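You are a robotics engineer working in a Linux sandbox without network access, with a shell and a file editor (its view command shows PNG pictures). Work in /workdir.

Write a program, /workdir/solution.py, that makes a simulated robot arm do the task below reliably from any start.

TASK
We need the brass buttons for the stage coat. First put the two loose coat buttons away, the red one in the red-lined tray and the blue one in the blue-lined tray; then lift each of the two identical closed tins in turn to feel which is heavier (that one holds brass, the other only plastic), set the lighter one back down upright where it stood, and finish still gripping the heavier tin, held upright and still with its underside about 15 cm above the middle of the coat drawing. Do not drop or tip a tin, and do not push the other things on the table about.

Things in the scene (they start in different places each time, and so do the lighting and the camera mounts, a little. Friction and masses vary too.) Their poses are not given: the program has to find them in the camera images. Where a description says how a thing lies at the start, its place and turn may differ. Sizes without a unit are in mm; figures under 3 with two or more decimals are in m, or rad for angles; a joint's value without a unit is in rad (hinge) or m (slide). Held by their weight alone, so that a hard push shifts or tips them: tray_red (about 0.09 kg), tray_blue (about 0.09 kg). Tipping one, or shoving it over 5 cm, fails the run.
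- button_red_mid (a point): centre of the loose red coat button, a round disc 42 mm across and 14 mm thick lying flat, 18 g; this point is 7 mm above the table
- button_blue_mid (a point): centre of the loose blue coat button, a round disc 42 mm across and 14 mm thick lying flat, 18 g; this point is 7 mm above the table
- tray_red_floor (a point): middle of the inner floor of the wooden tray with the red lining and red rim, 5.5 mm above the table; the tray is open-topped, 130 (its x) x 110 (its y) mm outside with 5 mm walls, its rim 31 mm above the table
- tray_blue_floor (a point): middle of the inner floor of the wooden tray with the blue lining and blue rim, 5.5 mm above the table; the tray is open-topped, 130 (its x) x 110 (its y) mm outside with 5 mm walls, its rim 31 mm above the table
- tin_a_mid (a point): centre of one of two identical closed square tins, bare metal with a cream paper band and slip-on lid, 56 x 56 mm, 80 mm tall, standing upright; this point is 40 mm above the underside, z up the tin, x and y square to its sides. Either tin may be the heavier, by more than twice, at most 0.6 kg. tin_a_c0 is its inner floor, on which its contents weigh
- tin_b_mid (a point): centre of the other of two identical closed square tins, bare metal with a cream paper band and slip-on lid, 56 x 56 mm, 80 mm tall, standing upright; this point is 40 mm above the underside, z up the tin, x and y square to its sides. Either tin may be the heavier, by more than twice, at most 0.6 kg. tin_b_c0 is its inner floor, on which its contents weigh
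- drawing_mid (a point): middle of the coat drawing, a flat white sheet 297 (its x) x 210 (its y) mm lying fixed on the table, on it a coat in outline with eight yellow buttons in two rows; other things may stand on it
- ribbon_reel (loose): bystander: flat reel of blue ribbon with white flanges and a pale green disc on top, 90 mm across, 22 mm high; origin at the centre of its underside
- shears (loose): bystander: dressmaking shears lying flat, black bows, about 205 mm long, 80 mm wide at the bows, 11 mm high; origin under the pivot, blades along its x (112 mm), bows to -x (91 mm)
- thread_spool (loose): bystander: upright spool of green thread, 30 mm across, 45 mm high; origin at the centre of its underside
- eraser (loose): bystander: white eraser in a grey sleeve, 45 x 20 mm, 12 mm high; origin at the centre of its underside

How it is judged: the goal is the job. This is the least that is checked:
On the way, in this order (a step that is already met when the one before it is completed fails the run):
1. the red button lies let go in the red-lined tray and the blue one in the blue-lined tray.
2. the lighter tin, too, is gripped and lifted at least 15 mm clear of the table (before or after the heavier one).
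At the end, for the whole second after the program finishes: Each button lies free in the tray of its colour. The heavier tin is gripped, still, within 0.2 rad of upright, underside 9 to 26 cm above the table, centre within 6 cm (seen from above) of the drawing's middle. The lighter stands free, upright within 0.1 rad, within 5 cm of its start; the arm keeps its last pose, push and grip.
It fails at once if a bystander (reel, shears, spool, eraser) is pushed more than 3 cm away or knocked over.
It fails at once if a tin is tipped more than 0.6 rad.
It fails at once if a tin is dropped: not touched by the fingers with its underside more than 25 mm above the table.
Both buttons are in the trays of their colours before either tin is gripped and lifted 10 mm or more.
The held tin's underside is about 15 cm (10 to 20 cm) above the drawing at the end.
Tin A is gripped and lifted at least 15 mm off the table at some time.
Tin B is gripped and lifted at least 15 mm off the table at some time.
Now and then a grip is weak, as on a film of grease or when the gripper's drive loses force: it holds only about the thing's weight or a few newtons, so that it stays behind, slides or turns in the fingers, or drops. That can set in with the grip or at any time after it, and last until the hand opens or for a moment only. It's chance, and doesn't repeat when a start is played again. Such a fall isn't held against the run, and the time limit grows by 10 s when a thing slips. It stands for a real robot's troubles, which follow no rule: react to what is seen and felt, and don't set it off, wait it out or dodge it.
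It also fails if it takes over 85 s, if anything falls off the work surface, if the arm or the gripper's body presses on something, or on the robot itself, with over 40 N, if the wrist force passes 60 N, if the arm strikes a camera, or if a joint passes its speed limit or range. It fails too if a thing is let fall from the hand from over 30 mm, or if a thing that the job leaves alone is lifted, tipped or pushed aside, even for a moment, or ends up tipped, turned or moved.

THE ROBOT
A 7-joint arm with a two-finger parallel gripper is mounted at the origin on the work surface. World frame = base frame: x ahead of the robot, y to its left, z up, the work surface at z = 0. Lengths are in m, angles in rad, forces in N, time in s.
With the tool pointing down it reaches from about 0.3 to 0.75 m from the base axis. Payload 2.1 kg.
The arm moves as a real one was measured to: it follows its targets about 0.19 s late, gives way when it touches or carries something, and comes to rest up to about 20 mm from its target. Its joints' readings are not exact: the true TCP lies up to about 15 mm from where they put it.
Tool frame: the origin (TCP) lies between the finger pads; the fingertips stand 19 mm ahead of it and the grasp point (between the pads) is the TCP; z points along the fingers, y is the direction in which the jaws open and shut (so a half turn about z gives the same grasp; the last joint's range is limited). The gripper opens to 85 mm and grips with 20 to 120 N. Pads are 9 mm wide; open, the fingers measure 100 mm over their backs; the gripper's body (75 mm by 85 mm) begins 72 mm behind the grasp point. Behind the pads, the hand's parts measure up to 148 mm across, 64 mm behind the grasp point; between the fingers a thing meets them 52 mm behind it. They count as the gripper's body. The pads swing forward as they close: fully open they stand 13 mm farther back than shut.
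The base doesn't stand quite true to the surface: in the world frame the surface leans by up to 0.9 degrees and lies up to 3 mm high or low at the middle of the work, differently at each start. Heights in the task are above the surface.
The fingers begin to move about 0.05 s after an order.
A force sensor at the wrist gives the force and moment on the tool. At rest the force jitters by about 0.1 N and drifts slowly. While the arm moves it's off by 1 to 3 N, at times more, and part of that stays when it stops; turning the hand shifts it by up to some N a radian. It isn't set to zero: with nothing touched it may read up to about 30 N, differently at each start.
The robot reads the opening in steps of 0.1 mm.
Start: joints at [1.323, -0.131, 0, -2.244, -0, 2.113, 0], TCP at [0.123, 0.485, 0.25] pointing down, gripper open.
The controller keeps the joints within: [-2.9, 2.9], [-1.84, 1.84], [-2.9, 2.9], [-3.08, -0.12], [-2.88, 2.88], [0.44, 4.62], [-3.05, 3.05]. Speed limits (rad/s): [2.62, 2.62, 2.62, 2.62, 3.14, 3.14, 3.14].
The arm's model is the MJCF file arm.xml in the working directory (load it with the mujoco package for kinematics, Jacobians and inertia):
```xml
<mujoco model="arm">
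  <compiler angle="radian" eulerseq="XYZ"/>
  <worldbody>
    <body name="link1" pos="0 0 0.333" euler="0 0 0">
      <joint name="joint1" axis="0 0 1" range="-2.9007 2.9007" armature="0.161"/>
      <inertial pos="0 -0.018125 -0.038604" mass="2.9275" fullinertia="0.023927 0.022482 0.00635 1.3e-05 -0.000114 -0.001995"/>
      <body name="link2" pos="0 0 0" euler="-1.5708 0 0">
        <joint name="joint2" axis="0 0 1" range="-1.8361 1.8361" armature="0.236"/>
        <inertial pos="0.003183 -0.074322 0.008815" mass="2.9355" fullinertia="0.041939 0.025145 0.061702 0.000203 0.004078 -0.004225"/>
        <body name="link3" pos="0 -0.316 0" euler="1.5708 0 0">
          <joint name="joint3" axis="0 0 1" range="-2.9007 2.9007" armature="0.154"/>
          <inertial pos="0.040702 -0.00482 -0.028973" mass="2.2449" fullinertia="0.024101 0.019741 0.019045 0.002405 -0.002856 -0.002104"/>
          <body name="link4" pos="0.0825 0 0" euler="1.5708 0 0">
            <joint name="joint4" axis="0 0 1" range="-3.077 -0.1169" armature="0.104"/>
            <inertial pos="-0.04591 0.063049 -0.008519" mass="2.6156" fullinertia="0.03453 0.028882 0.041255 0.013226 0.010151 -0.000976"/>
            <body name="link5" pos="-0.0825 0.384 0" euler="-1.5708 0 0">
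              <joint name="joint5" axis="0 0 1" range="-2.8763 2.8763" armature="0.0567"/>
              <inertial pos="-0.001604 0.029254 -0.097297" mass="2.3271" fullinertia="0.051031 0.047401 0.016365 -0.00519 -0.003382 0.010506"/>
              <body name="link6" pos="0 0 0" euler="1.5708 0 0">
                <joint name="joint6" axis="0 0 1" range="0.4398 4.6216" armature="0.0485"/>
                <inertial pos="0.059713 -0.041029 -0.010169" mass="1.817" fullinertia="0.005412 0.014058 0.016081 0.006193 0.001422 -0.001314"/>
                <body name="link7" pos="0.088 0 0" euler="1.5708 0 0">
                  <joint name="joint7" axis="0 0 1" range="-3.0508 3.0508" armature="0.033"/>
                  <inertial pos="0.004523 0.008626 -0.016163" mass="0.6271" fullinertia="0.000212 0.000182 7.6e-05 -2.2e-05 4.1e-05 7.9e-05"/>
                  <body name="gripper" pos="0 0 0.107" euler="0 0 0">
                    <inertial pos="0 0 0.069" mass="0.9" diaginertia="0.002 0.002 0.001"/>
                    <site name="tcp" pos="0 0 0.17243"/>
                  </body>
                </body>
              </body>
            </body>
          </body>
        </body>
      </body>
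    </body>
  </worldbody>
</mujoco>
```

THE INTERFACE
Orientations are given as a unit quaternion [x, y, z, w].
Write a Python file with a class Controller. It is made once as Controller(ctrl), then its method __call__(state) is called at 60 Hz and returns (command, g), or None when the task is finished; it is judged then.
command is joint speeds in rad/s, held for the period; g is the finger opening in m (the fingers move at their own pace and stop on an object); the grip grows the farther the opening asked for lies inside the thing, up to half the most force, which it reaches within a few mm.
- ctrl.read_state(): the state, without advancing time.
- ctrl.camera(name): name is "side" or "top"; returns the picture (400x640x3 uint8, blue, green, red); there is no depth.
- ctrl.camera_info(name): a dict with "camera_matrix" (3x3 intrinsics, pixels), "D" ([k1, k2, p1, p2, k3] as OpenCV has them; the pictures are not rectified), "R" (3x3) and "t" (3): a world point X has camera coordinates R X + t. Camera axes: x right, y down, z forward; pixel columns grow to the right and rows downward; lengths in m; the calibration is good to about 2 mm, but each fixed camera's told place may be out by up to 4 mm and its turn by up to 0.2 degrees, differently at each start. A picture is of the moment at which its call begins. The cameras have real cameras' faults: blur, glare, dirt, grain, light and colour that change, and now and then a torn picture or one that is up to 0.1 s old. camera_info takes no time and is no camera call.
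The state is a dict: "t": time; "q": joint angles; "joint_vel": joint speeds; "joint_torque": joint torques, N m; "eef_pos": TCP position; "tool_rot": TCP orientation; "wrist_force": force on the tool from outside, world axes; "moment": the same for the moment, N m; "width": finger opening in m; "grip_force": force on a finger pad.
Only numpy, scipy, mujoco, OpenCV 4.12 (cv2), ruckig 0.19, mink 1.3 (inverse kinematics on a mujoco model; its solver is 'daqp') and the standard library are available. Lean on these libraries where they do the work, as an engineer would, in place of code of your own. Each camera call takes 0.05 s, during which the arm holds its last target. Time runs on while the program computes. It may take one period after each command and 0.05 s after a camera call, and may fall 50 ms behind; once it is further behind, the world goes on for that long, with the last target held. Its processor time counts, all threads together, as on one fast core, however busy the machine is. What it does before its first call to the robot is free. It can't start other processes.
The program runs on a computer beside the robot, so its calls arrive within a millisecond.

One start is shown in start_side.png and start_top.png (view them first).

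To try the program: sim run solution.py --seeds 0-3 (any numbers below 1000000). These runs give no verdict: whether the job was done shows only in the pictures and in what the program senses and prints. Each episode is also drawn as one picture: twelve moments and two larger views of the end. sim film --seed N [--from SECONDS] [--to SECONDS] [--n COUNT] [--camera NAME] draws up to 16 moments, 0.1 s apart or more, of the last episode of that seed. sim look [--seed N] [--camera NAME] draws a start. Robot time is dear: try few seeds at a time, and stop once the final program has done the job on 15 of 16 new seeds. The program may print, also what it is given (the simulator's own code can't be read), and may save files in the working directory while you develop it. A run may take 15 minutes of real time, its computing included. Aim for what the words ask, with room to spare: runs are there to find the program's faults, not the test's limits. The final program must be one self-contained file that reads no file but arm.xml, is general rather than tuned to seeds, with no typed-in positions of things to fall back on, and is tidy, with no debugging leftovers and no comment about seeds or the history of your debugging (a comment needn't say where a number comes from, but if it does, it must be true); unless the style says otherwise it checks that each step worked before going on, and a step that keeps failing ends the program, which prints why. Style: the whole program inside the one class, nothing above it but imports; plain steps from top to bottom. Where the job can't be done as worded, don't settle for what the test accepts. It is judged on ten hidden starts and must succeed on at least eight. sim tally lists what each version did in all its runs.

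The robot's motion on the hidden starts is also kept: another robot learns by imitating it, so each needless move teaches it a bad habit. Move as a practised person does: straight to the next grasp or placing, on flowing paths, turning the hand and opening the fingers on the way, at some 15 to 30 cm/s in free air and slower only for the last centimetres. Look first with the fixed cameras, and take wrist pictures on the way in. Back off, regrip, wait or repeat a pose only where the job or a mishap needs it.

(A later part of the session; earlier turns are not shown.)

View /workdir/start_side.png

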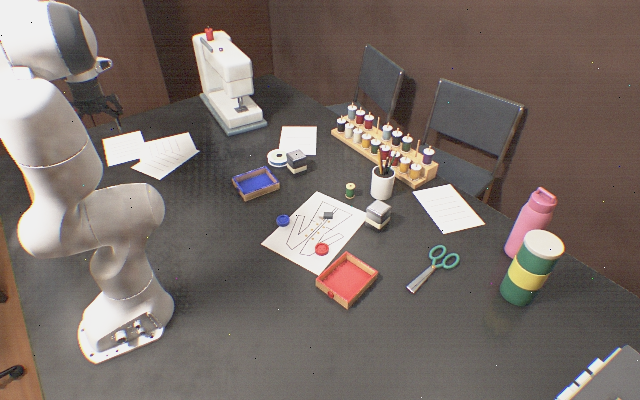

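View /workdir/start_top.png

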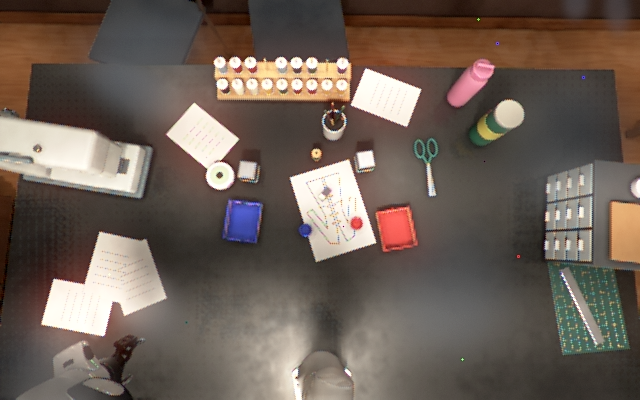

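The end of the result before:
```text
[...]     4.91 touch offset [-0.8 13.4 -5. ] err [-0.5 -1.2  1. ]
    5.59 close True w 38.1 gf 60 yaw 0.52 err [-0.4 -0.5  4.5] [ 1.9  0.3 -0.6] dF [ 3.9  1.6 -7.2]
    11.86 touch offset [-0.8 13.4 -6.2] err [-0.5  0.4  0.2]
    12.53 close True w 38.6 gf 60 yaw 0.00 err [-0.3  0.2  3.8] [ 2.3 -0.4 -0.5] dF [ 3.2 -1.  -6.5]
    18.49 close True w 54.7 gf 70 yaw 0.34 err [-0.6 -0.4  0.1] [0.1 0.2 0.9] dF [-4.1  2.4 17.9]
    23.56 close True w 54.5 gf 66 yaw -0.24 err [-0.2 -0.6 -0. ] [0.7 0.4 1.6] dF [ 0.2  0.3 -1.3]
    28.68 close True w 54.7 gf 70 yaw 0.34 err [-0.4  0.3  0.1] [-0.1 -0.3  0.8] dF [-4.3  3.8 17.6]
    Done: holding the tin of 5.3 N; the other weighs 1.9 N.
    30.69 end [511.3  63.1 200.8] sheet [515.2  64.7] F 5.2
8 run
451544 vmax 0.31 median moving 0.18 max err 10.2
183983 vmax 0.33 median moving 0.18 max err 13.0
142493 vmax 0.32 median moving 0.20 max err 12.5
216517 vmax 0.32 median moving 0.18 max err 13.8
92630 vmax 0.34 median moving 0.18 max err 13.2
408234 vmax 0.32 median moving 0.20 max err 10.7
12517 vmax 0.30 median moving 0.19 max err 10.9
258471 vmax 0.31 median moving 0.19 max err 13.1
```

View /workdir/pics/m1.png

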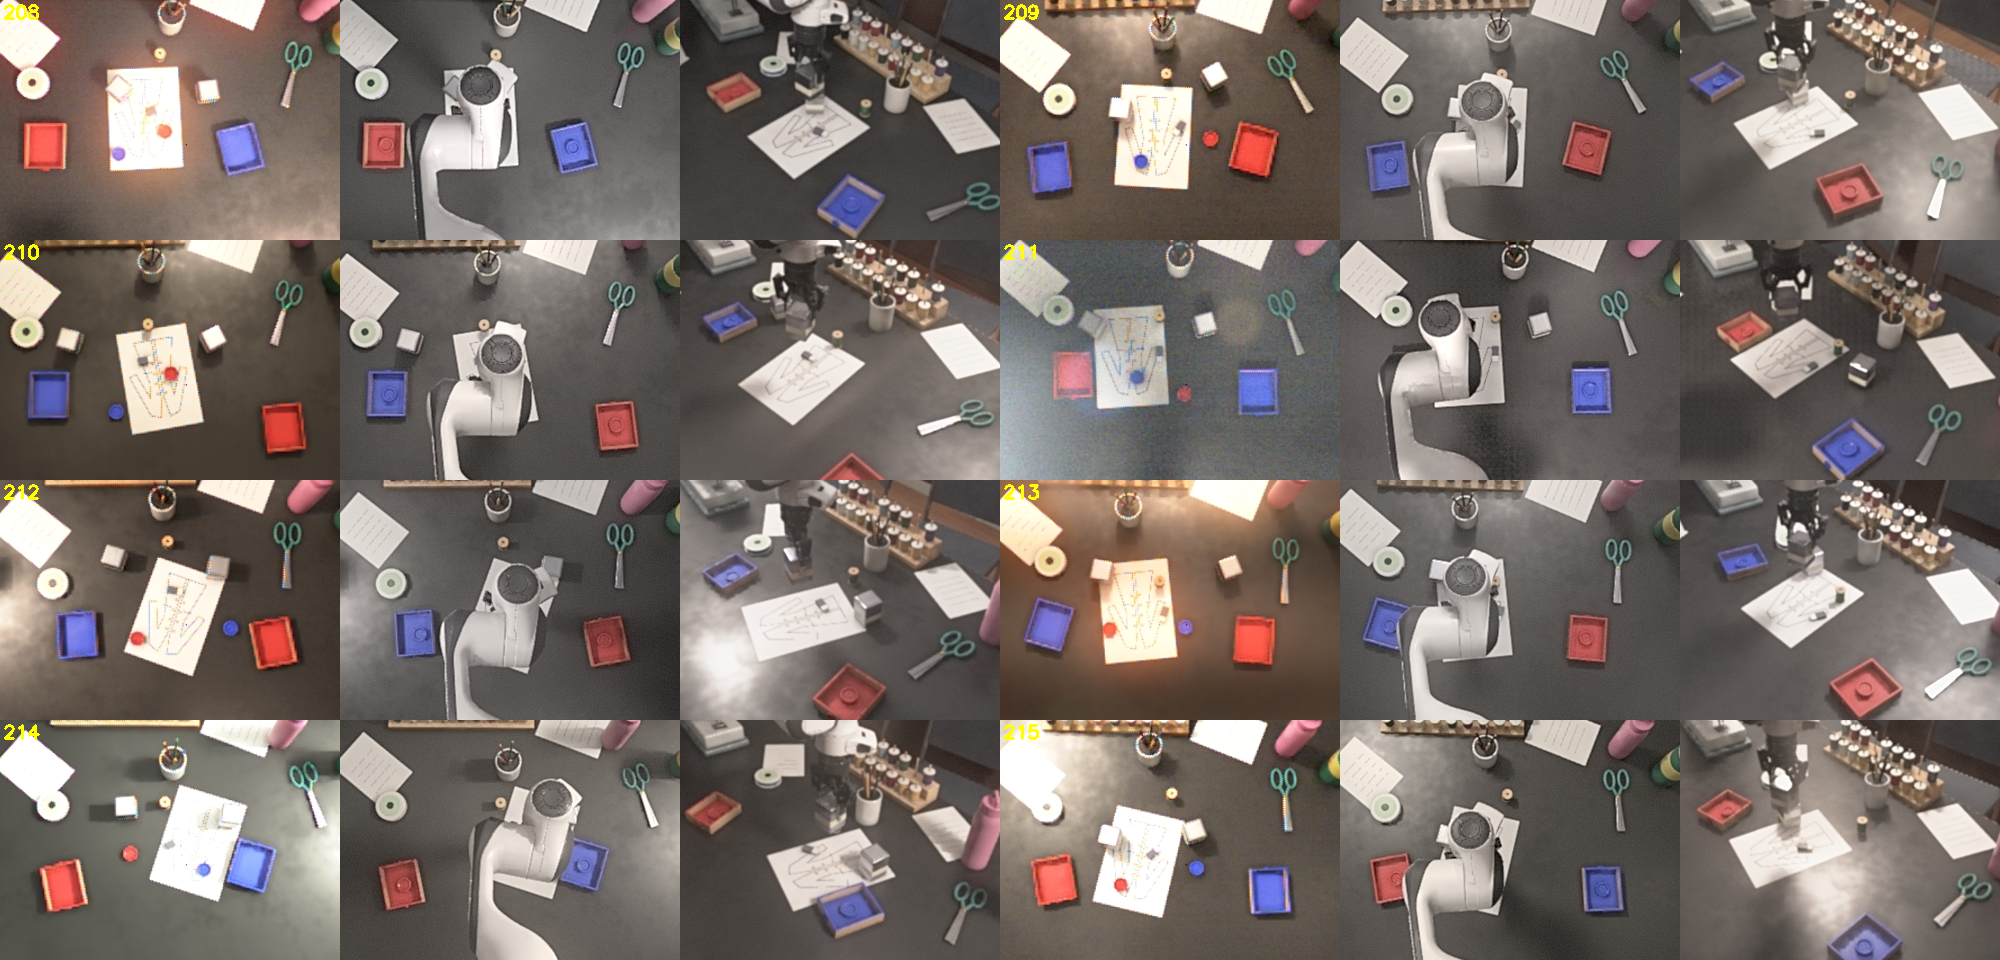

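```bash
cd /workdir; grep -n -i "dbg\|seed\|debug\|pickle\|open(" solution.py; wc -l solution.py; sim tally | tail -25; mkdir -p scratch; for f in *.py *.txt *.sh; do [ $f = solution.py ] || mv $f scratch/; done; mv data scratch/; rm -rf __pycache__; ls
```

```text
782 solution.py
versions 1-2: 15 runs
version 3, ident2.py: 1 runs, on seeds 5; peak wrist force 24 N, highest fall 0 mm, largest shift of a thing to be left alone 0 mm
version 4, ident2.py: 2 runs, on seeds 5,9; peak wrist force 2 N, highest fall 0 mm, largest shift of a thing to be left alone 0 mm
version 5, dev.py: 2 runs, on seeds 0-1; peak wrist force 86 N, highest fall 6 mm, largest shift of a thing to be left alone 0 mm
version 6, dev.py: 7 runs, on seeds 1-7; peak wrist force 21 N, highest fall 0 mm, largest shift of a thing to be left alone 275 mm
version 7, dev.py: 6 runs, on seeds 8-13; peak wrist force 14 N, highest fall 0 mm, largest shift of a thing to be left alone 302 mm
version 8, dev14.py: 1 runs, on seeds 14; peak wrist force 14 N, highest fall 32 mm, largest shift of a thing to be left alone 260 mm
version 9, dev15.py: 1 runs, on seeds 15; peak wrist force 13 N, highest fall 38 mm, largest shift of a thing to be left alone 224 mm
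version 10, dev16.py: 1 runs, on seeds 16; peak wrist force 12 N, highest fall 87 mm, largest shift of a thing to be left alone 83 mm
version 11, cap.py: 24 runs, on seeds 100-123; peak wrist force 0 N, highest fall 0 mm, largest shift of a thing to be left alone 0 mm
version 12, dev3.py: 1 runs, on seeds 3; peak wrist force 13 N, highest fall 13 mm, largest shift of a thing to be left alone 240 mm
version 13, solution.py as it stands: 8 runs, on seeds 200-207; peak wrist force 14 N, highest fall 8 mm, largest shift of a thing to be left alone 309 mm
version 14, dev.py: 8 runs, on seeds 208-215; peak wrist force 14 N, highest fall 0 mm, largest shift of a thing to be left alone 329 mm
arm.xml
pics
scratch
solution.py
start_side.png
start_top.png
```

```bash
cd /workdir && ls && wc -l solution.py && python -c "import ast;t=ast.parse(open('solution.py').read());print([type(n).__name__ for n in t.body])" && sim tally
```

```bash
cd /workdir && ls scratch scratch/data 2>/dev/null | head -150; grep -n "print(" solution.py
```

```text
arm.xml
pics
scratch
solution.py
start_side.png
start_top.png
782 solution.py
['Import', 'Import', 'Import', 'Import', 'Import', 'Import', 'ClassDef']
versions 1-2: 15 runs
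version 3, ident2.py: 1 runs, on seeds 5; peak wrist force 24 N, highest fall 0 mm, largest shift of a thing to be left alone 0 mm
version 4, ident2.py: 2 runs, on seeds 5,9; peak wrist force 2 N, highest fall 0 mm, largest shift of a thing to be left alone 0 mm
version 5, dev.py: 2 runs, on seeds 0-1; peak wrist force 86 N, highest fall 6 mm, largest shift of a thing to be left alone 0 mm
version 6, dev.py: 7 runs, on seeds 1-7; peak wrist force 21 N, highest fall 0 mm, largest shift of a thing to be left alone 275 mm
version 7, dev.py: 6 runs, on seeds 8-13; peak wrist force 14 N, highest fall 0 mm, largest shift of a thing to be left alone 302 mm
version 8, dev14.py: 1 runs, on seeds 14; peak wrist force 14 N, highest fall 32 mm, largest shift of a thing to be left alone 260 mm
version 9, dev15.py: 1 runs, on seeds 15; peak wrist force 13 N, highest fall 38 mm, largest shift of a thing to be left alone 224 mm
version 10, dev16.py: 1 runs, on seeds 16; peak wrist force 12 N, highest fall 87 mm, largest shift of a thing to be left alone 83 mm
version 11, cap.py: 24 runs, on seeds 100-123; peak wrist force 0 N, highest fall 0 mm, largest shift of a thing to be left alone 0 mm
version 12, dev3.py: 1 runs, on seeds 3; peak wrist force 13 N, highest fall 13 mm, largest shift of a thing to be left alone 240 mm
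version 13, solution.py as it stands: 8 runs, on seeds 200-207; peak wrist force 14 N, highest fall 8 mm, largest shift of a thing to be left alone 309 mm
version 14, dev.py: 8 runs, on seeds 208-215; peak wrist force 14 N, highest fall 0 mm, largest shift of a thing to be left alone 329 mm
```

```text
scratch:
an.py
an2.py
an3.py
cap.py
cap2.py
cap3.py
data
dev.py
dev14.py
dev15.py
dev16.py
dev3.py
ed.py
fit.py
fit2.py
fit3.py
fit4.py
fit5.py
fit6.py
gi.sh
go.sh
hand.py
ident.py
ident2.py
inj.txt
lg.py
mont.py
out.txt
per.py
tail.txt
tp2.py
tper.py
tsol.py
tune.py
tune2.py
v2.py
v3.py
v4.py
v5.py
v6.py
v7.py
viz.py

scratch/data:
arm.npy
arm0.npy
arm1.npy
arm2.npy
arm3.npy
arm4.npy
c112358.pkl
c117994.pkl
c118287.pkl
c131263.pkl
c133144.pkl
c137050.pkl
c137459.pkl
c149497.pkl
c167642.pkl
c168386.pkl
c176086.pkl
c224028.pkl
c22902.pkl
c255582.pkl
c26742.pkl
c291715.pkl
c38111.pkl
c403212.pkl
c56918.pkl
c5964.pkl
c76702.pkl
c90145.pkl
c92236.pkl
c99451.pkl
g.pkl
hands.pk
id156713.pkl
id271597.pkl
id50183.pkl
jd26249.pkl
jd76402.pkl
r105638.pkl
r12517.pkl
r125547.pkl
r142493.pkl
r14719.pkl
r183983.pkl
r199655.pkl
r216517.pkl
r25410.pkl
r258471.pkl
r26249.pkl
r271597.pkl
r274409.pkl
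r284556.pkl
r368667.pkl
r391816.pkl
r408234.pkl
r42106.pkl
r451544.pkl
r50183.pkl
r69196.pkl
r72108.pkl
r76402.pkl
r92630.pkl
s0.pkl
s1.pkl
s10.pkl
s11.pkl
s2.pkl
s3.pkl
s4.pkl
s5.pkl
s6.pkl
s7.pkl
s8.pkl
s9.pkl
60:            print(f"Stopped at {state['t']:.1f} s: {problem}")
76:        print(f"Done: holding the tin of {heavier['weight']:.1f} N; the other weighs {lighter['weight']:.1f} N.")
88:            print(f"The {colour} button is not in the fingers; looking for it.")
150:            print(f"The tins feel alike ({low:.1f} N and {high:.1f} N).")
170:                    print("The tin slipped; gripping it afresh.")
184:                    print("The grip is failing; taking the tin back to grip it afresh.")
208:        print("The tin is not in the fingers; looking for it.")
252:            print("The grip is weak; gripping afresh.")
```

```bash
cd /workdir/scratch && cat tail.txt; ls -lt --time-style=full-iso data/r*.pkl; sed -n 20,260p ../solution.py
```

```text


import pickle, inspect
Base = Controller
class Tap:
    def __init__(s,c,o): s.c=c; s.o=o
    def camera(s,n):
        im=s.c.camera(n); s.o.pics.append((s.o.state['t'],n,im)); return im
    def __getattr__(s,k): return getattr(s.c,k)
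class Controller(Base):
    def __init__(s,ctrl):
        s.pics=[]; s.log=[]; s.ev=[]; np.set_printoptions(precision=1,suppress=True,linewidth=200)
        Base.__init__(s,Tap(ctrl,s))
    def say(s,*a): print('%.2f'%s.state['t'],*a)
    def err(s):
        s.cf=getattr(s,'cf',None) or mink.Configuration(s.arm.model); s.cf.update(s.history[0][0])
        return (s.state['eef_pos']-s.cf.get_transform_frame_to_world('tcp','site').translation())*1e3
    def survey(s):
        Base.survey(s); s.say('survey',round(s.ctrl.read_state()['t'],2),'tins',[(t['xy']*1e3,round(t['yaw']*57.3),round(float(t['quality']),2)) for t in s.tins],'key',s.key())
    def key(s): return int(abs(s.ctrl.camera_info('top')['t'][0])*1e7)
    def sight_hand(s):
        Base.sight_hand(s); s.say('hand',s.offset*1e3,s.q1,s.q2)
    def match_cap(s,*a):
        r=Base.match_cap(s,*a); s.q2=('cap',r[0]*1e3,round(float(r[1]),2)); return r
    def match_gripper(s,*a):
        r=Base.match_gripper(s,*a); s.q1=(r[0],round(r[1],2)); return r
    def learn_height(s,z):
        Base.learn_height(s,z); s.say('touch offset',s.offset*1e3,'err',s.err())
    def grip(s,*a):
        e=s.err(); f=s.state['wrist_force']; p=s.position()
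        r=yield from Base.grip(s,*a); s.say('close',r,'w %.1f gf %.0f'%(s.state['width']*1e3,s.state['grip_force']),'yaw %.2f'%s.yaw,'err',e,s.err(),'dF',s.state['wrist_force']-f); return r
    def feel_down(s,*a,**k):
        t=s.state['t']; r=yield from Base.feel_down(s,*a,**k); s.say('feel',r,'%.2fs z %.1f'%(s.state['t']-t,s.position()[2]*1e3),'w %.1f gf %.0f'%(s.state['width']*1e3,s.state['grip_force'])); return r
    def __call__(s,st):
        r=Base.__call__(s,st)
        g=s.steps; names=[]
        while g is not None and hasattr(g,'gi_code'): names.append(g.gi_code.co_name); g=g.gi_yieldfrom
        if r is not None: s.log.append(dict(st,cmd=r[0],g=r[1],err=s.err(),pos=s.position(),step='/'.join(dict.fromkeys(names[1:]))))
        if s.held and s.weakened and not getattr(s,'told',0): s.say('WEAK',s.position()*1e3)
        s.told=s.weakened
        if r is None:
            s.say('end',s.position()*1e3,'sheet',s.sheet[:2]*1e3,'F',round(getattr(s,'tare',0)-st['wrist_force'][2],1))
            fin={n:[s.ctrl.c.camera(n)] for n in('side','top')}
            pickle.dump(dict(log=s.log,pics=s.pics,fin=fin,info={n:s.ctrl.camera_info(n) for n in('side','top')}),open('/workdir/data/r%d.pkl'%s.key(),'wb'))
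        return r
-rw-r--r-- 1 agent agent 13682657 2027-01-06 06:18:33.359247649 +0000 data/r258471.pkl
-rw-r--r-- 1 agent agent 13735214 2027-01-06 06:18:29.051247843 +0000 data/r92630.pkl
-rw-r--r-- 1 agent agent 13525156 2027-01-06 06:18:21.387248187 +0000 data/r408234.pkl
-rw-r--r-- 1 agent agent 13462985 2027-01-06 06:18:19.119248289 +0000 data/r12517.pkl
-rw-r--r-- 1 agent agent 13840465 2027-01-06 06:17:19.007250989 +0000 data/r183983.pkl
-rw-r--r-- 1 agent agent 13696959 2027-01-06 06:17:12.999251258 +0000 data/r216517.pkl
-rw-r--r-- 1 agent agent 13609903 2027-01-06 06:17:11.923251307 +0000 data/r451544.pkl
-rw-r--r-- 1 agent agent 13729161 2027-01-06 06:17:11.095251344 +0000 data/r142493.pkl
-rw-r--r-- 1 agent agent 16366335 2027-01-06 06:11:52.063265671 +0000 data/r42106.pkl
-rw-r--r-- 1 agent agent 25425218 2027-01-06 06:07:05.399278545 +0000 data/r125547.pkl
-rw-r--r-- 1 agent agent 18541591 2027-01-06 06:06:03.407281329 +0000 data/r25410.pkl
-rw-r--r-- 1 agent agent 21310052 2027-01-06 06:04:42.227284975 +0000 data/r284556.pkl
-rw-r--r-- 1 agent agent 13633344 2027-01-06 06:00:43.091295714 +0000 data/r199655.pkl
-rw-r--r-- 1 agent agent 13601772 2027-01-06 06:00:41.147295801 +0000 data/r14719.pkl
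-rw-r--r-- 1 agent agent 13742203 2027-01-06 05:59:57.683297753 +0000 data/r391816.pkl
-rw-r--r-- 1 agent agent 13711563 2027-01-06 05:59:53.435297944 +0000 data/r69196.pkl
-rw-r--r-- 1 agent agent 13499501 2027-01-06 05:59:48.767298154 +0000 data/r368667.pkl
-rw-r--r-- 1 agent agent 13438485 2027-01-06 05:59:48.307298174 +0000 data/r26249.pkl
-rw-r--r-- 1 agent agent 13506551 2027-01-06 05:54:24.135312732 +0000 data/r105638.pkl
-rw-r--r-- 1 agent agent 13543177 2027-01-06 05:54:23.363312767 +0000 data/r274409.pkl
-rw-r--r-- 1 agent agent 16202250 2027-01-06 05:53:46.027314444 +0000 data/r271597.pkl
-rw-r--r-- 1 agent agent 13764297 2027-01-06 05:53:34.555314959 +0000 data/r76402.pkl
-rw-r--r-- 1 agent agent 13740281 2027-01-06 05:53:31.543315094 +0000 data/r72108.pkl
-rw-r--r-- 1 agent agent 13434899 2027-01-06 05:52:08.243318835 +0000 data/r50183.pkl

    # The things on the table
    BUTTON_R, BUTTON_H = 0.021, 0.014
    TIN_W, TIN_H, TIN_BAND = 0.056, 0.080, (0.020, 0.041)
    TRAY, TRAY_H, TRAY_FLOOR = (0.130, 0.110), 0.031, 0.0055
    SHEET = (0.297, 0.210)
    AREA, CELL = (0.25, 0.80, -0.50, 0.50), 0.003  # the part of the table that is searched, and how finely

    # Grips, heights and speeds
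    BUTTON_OPENING, FULL_OPENING = 0.070, 0.085
    FIRM_GRIP = 30  # N on a pad; a sound grip gives twice this
    TOUCH, BUMP = 3.5, 12  # N at the wrist
    LOOK_Z, TIN_GRIP_Z, WEIGH_LIFT, SHOW_HEIGHT = 0.060, 0.052, 0.027, 0.150
    CLEARLY_HEAVIER = 1.5
    ACROSS_SPEED, RISE_SPEED, FEEL_SPEED = 0.27, 0.18, 0.025

    # The arm acts like springs and dampers in its joints and at its tool, with dry friction, a few periods late
    JOINT_SPRING, TOOL_SPRING = np.array([45, 32, 48, 25, 40, 33, 8.0]), np.repeat([320, 10.0], 3)
    JOINT_DAMPER, TOOL_DAMPER = np.array([5.6, 5.7, 8, 5.5, 3, 3, 0.8]), np.repeat([30, 1.4], 3)
    FRICTION, DELAY = np.array([0.7, 1.0, 0.7, 0.9, 0.7, 0.85, 0.32]), 4
    KP, KI, KD = 0.6, 2.5, 0.07
    LEAN_OUT, LEAN_LEFT = -0.007, 0.023  # how the real hand typically leans from what the joints tell

    def __init__(self, ctrl):
        cv2.setNumThreads(1)
        self.ctrl = ctrl
        model = mujoco.MjModel.from_xml_path("arm.xml")
        self.arm = mink.Configuration(model)
        self.hand_task = mink.FrameTask("tcp", "site", position_cost=1.0, orientation_cost=0.5)
        self.elbow_task = mink.PostureTask(model, cost=[0, 0, 0.5, 0, 0, 0, 0])
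        self.elbow_task.set_target(np.zeros(7))
        self.cameras = {name: self.make_camera(ctrl.camera_info(name)) for name in ("side", "top")}
        self.state = None
        self.steps = self.job()

    def __call__(self, state):
        self.state = state
        try:
            return next(self.steps, None)
        except RuntimeError as problem:
            print(f"Stopped at {state['t']:.1f} s: {problem}")
            return None

    # ------------------------------------------------------------------ the job

    def job(self):
        self.start_servo()
        self.survey()

        for colour in self.button_order():
            yield from self.put_away(colour)

        yield from self.compare_tins()
        lighter, heavier = sorted(self.tins, key=lambda tin: tin["weight"])

        yield from self.show(heavier)
        print(f"Done: holding the tin of {heavier['weight']:.1f} N; the other weighs {lighter['weight']:.1f} N.")

    def button_order(self):
        def route(order):
            stops = [self.position()] + [place[c] for c in order for place in (self.buttons, self.trays)]
            return sum(np.linalg.norm(a[:2] - b[:2]) for a, b in itertools.pairwise(stops))
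        return min(("red", "blue"), ("blue", "red"), key=route)

    def put_away(self, colour):
        for _ in range(self.TRIES):
            if (yield from self.pick_button(colour)) and (yield from self.place_button(colour)):
                return
            print(f"The {colour} button is not in the fingers; looking for it.")
            if (yield from self.find_button_again(colour)) == "in its tray":
                return
        raise RuntimeError(f"could not get the {colour} button into its tray")

    def pick_button(self, colour):
        xy = self.buttons[colour]
        yaw = self.choose_yaw(xy, np.radians(np.arange(-90, 91, 10)), own_radius=0.030, reach=0.045)
        touch_z = self.tips_ahead(self.BUTTON_OPENING)
        if not self.hand_known:
            yield from self.travel(xy, yaw, self.LOOK_Z, opening=self.BUTTON_OPENING)
            yield from self.settle()
            self.sight_hand()
        if not (yield from self.travel(xy, yaw, touch_z + 0.011, self.FEEL_SPEED, self.BUTTON_OPENING)):
            return False
        if not (yield from self.feel_down(touch_z - 0.020)):
            raise RuntimeError("did not feel the table where it was seen")
        if self.position()[2] > touch_z + 0.010:  # the fingers stand on something else
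            self.hand_known = False
            return False
        self.learn_height(touch_z)

        # The fingertips swing forward as they close, so the hand eases up
        self.aim_across(xy, yaw)
        self.aim_height(self.tips_ahead(2 * self.BUTTON_R) + 0.0025)
        yield from self.wait(0.2)
        return (yield from self.grip(2 * self.BUTTON_R))

    def place_button(self, colour):
        tray, rest_z = self.trays[colour][:2], self.position()[2] + self.TRAY_FLOOR
        arrived = yield from self.travel(tray, self.yaw, rest_z + 0.015, self.FEEL_SPEED)
        if not arrived and self.weakened and not self.hand_empty():  # the button may hang lower now
            arrived = yield from self.travel(tray, self.yaw, rest_z + 0.032, self.FEEL_SPEED)
        landed = arrived and (yield from self.feel_down(rest_z - 0.020, slow_from=rest_z + 0.015))
        if self.hand_empty():
            return False
        if not landed:
            raise RuntimeError(f"could not bring the {colour} button to the floor of its tray")
        yield from self.let_go(2 * self.BUTTON_R + 0.014)
        return True

    def find_button_again(self, colour):
        self.held, self.opening = None, self.BUTTON_OPENING
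        over_tray = self.in_tray(self.position(), colour, -self.BUTTON_R)
        for stance in ("low", "high", "aside"):
            views = yield from self.look_again(stance)
            xy = self.find_button(views, colour)
            if xy is not None:
                self.buttons[colour] = xy
                return "on the table"
            if (stance == "aside" or stance == "high" and over_tray) and self.sees_button_in_tray(views[0], colour):
                return "in its tray"
        raise RuntimeError(f"cannot see the {colour} button")

    def compare_tins(self):
        for _ in range(2):
            first, second = sorted(self.tins, key=lambda tin: np.linalg.norm(tin["xy"] - self.position()[:2]))
            yield from self.weigh(first)
            yield from self.weigh(second, keep_above=self.CLEARLY_HEAVIER * first["weight"])
            low, high = sorted((first["weight"], second["weight"]))
            if high > self.CLEARLY_HEAVIER * low:
                return
            print(f"The tins feel alike ({low:.1f} N and {high:.1f} N).")
        raise RuntimeError("cannot tell which tin is heavier")

    def weigh(self, tin, keep_above=np.inf):
        """Lifts the tin, feels its weight and puts it back, unless it weighs more than `keep_above`."""
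        for _ in range(self.TRIES):
            if (yield from self.grip_tin(tin)):
                if (yield from self.move_z(self.position()[2] + self.WEIGH_LIFT)):
                    yield from self.settle()
                    tin["weight"] = self.tare - (yield from self.mean_force(0.3))
                    if self.grip_sound() and tin["weight"] > keep_above:
                        return
                    sound, top_z = self.grip_sound(), self.position()[2]
                else:
                    sound = False
                if not self.hand_empty():
                    # The way down to the table tells whether the tin really hung free
                    rest_z = yield from self.set_tin_down()
                    if sound and rest_z is not None and top_z - rest_z > 0.018:
                        return
                    print("The tin slipped; gripping it afresh.")
                    continue
            yield from self.find_tin_again(tin)
        raise RuntimeError("could not lift a tin")

    def show(self, tin):
        for _ in range(self.TRIES):
            if self.held or (yield from self.grip_tin(tin)):
                if (yield from self.travel(self.sheet[:2], self.yaw, self.TIN_GRIP_Z + self.SHOW_HEIGHT)):
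                    yield from self.settle()
                    load = self.tare - (yield from self.mean_force(0.2))
                    if self.grip_sound() and load > 0.5 * tin["weight"]:
                        return
                if not self.hand_empty():
                    print("The grip is failing; taking the tin back to grip it afresh.")
                    safe_z = self.TIN_GRIP_Z + 0.045  # below this a tin that has slid down may meet the table
                    if self.planned_z() < safe_z or (yield from self.travel(tin["xy"], self.yaw, safe_z)):
                        yield from self.set_tin_down()
                        continue
            yield from self.find_tin_again(tin)
        raise RuntimeError("could not hold the heavier tin over the drawing")

    def grip_tin(self, tin):
        yaw = self.choose_yaw(tin["xy"], tin["yaw"] + np.arange(-2, 3) * np.pi / 2, own_radius=0.070, reach=0.070)
        if not (yield from self.travel(tin["xy"], yaw, self.TIN_GRIP_Z, opening=self.FULL_OPENING)):
            return False
        yield from self.settle()
        self.tare = yield from self.mean_force(0.1)
        return (yield from self.grip(self.TIN_W))

    def set_tin_down(self):
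        """Returns the hand's height when the tin met the table, or None if that was not felt."""
        landed = yield from self.feel_down(self.TIN_GRIP_Z - 0.010, slow_from=self.TIN_GRIP_Z + 0.006)
        rest_z = self.position()[2]
        yield from self.let_go(self.FULL_OPENING)
        return rest_z if landed else None

    def find_tin_again(self, tin):
        print("The tin is not in the fingers; looking for it.")
        if self.held and not self.hand_empty():
            raise RuntimeError("the tin in the hand ran into something")
        self.held, self.opening = None, self.FULL_OPENING
        other = next(t for t in self.tins if t is not tin)
        for stance in ("high", "aside"):
            for seen in self.find_tins((yield from self.look_again(stance))):
                if np.linalg.norm(seen["xy"] - other["xy"]) > self.TIN_W and seen["quality"] > 0.42:
                    tin.update(seen)
                    return
        raise RuntimeError("cannot see the tin standing upright")

    def look_again(self, stance):
        """New views, with the hand raised a little ("low"), more ("high") or out of the way ("aside")."""
        if stance == "aside":
            yield from self.travel(self.home[:2], self.yaw, self.home[2])
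        else:
            yield from self.move_z(max(self.planned_z(), 0.075 if stance == "low" else 0.19))
        yield from self.settle()
        return [self.look(name) for name in (("side", "top") if stance == "aside" else ("side",))]

    # ------------------------------------------------------------------ the hand

    @staticmethod
    def tips_ahead(width):
        """How far the fingertips stand ahead of the TCP; they swing on links about 57 mm long."""
        return 0.019 - 0.0567 + np.sqrt(0.057 ** 2 - (width / 2 - 0.0057) ** 2)

    def grip(self, width):
        """Closes on a thing of this width, anew if the grip is weak; False if no such thing is there."""
        open_width = self.opening
        for _ in range(self.TRIES):
            widths = []
            while len(widths) < 1.5 / self.DT:
                self.opening = max(self.opening - 0.10 * self.DT, width - 0.020)
                yield self.servo()
                widths.append(self.state["width"])
                if len(widths) > 6 and abs(widths[-6] - widths[-1]) < 0.0003 and self.opening < width - 0.012:
                    break
            if abs(widths[-1] - width) > 0.009:
                return False
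            if self.state["grip_force"] > self.FIRM_GRIP:
                self.held, self.weakened = width, False
                return True
            print("The grip is weak; gripping afresh.")
            yield from self.let_go(open_width)
        raise RuntimeError("the fingers do not grip firmly")

    def let_go(self, opening):
        self.held, self.opening = None, opening
        for _ in range(round(1.0 / self.DT)):
            yield self.servo()
            if self.state["width"] > opening - 0.006:
```

```bash
cd /workdir/scratch && cat > sh.py <<'E'
import pickle,numpy as np,glob,os
np.set_printoptions(precision=0,suppress=True)
for f in sorted(glob.glob('data/r*.pkl'),key=os.path.getmtime):
    L=pickle.load(open(f,'rb'))['log']
    P=np.array([l['pos'] for l in L])*1e3; w=np.array([l['width'] for l in L])*1e3; gf=np.array([l['grip_force'] for l in L])
    on=gf>8; segs=[];i=0
    while i<len(L):
        if on[i]:
            j=i
            while j<len(L) and on[j]: j+=1
            if j-i>20:
                d=P[i:j]-P[i]; segs.append('%s %d/%d'%('tin' if np.median(w[i:j])>50 else 'btn',np.linalg.norm(d[:,:2],axis=1).max(),np.linalg.norm(d,axis=1).max()))
            i=j
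        else: i+=1
    print(f,segs)
E
python sh.py
```

```text
data/r50183.pkl ['btn 148/159', 'btn 213/220', 'tin 1/26', 'tin 121/190']
data/r72108.pkl ['btn 539/542', 'btn 432/435', 'tin 1/23', 'tin 1/26', 'tin 153/211']
data/r76402.pkl ['btn 481/484', 'btn 413/417', 'tin 1/22', 'tin 1/26', 'tin 235/277']
data/r271597.pkl ['btn 488/491', 'btn 383/387', 'tin 1/22', 'tin 1/26', 'tin 195/244']
data/r274409.pkl ['btn 437/441', 'btn 372/377', 'tin 1/26', 'tin 189/241']
data/r105638.pkl ['btn 438/442', 'btn 421/425', 'tin 1/26', 'tin 103/181']
data/r26249.pkl ['btn 188/197', 'btn 246/252', 'tin 1/27', 'tin 264/302']
data/r368667.pkl ['btn 483/486', 'btn 411/415', 'tin 1/27', 'tin 198/246']
data/r69196.pkl ['btn 404/408', 'btn 473/476', 'tin 1/24', 'tin 1/26', 'tin 238/281']
data/r391816.pkl ['btn 314/320', 'btn 271/277', 'tin 1/24', 'tin 1/28', 'tin 209/256']
data/r14719.pkl ['btn 357/361', 'btn 462/465', 'tin 1/28', 'tin 1/2', 'tin 3/16', 'tin 175/227']
data/r199655.pkl ['btn 324/328', 'btn 557/559', 'tin 2/23', 'tin 2/27', 'tin 195/244']
data/r284556.pkl ['btn 55/83', 'btn 292/297', 'btn 437/440', 'tin 1/22', 'tin 0/1', 'tin 1/24', 'tin 1/27', 'tin 12/112', 'tin 83/158', 'tin 215/260']
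data/r25410.pkl ['btn 56/83', 'btn 365/369', 'btn 517/520', 'tin 1/28', 'tin 0/57', 'tin 167/222']
data/r125547.pkl ['btn 373/377', 'btn 366/369', 'tin 3/22', 'tin 1/27', 'tin 9/112']
data/r42106.pkl ['btn 498/501', 'btn 390/394', 'tin 1/23', 'tin 1/27', 'tin 0/16', 'tin 3/30', 'tin 186/237']
data/r142493.pkl ['btn 202/210', 'btn 363/367', 'tin 1/24', 'tin 1/27', 'tin 191/241']
data/r451544.pkl ['btn 352/356', 'btn 349/353', 'tin 1/27', 'tin 2/21', 'tin 195/246']
data/r216517.pkl ['btn 353/357', 'btn 331/336', 'tin 1/23', 'tin 1/27', 'tin 141/203']
data/r183983.pkl ['btn 265/270', 'btn 127/139', 'tin 1/23', 'tin 1/28', 'tin 1/48', 'tin 245/286']
data/r12517.pkl ['btn 218/225', 'btn 135/146', 'tin 1/27', 'tin 232/275']
data/r408234.pkl ['btn 425/428', 'btn 400/403', 'tin 1/26', 'tin 294/329']
data/r92630.pkl ['btn 390/393', 'btn 440/443', 'tin 2/23', 'tin 1/27', 'tin 242/283']
data/r258471.pkl ['btn 189/197', 'btn 228/238', 'tin 1/24', 'tin 1/28', 'tin 182/235']
```

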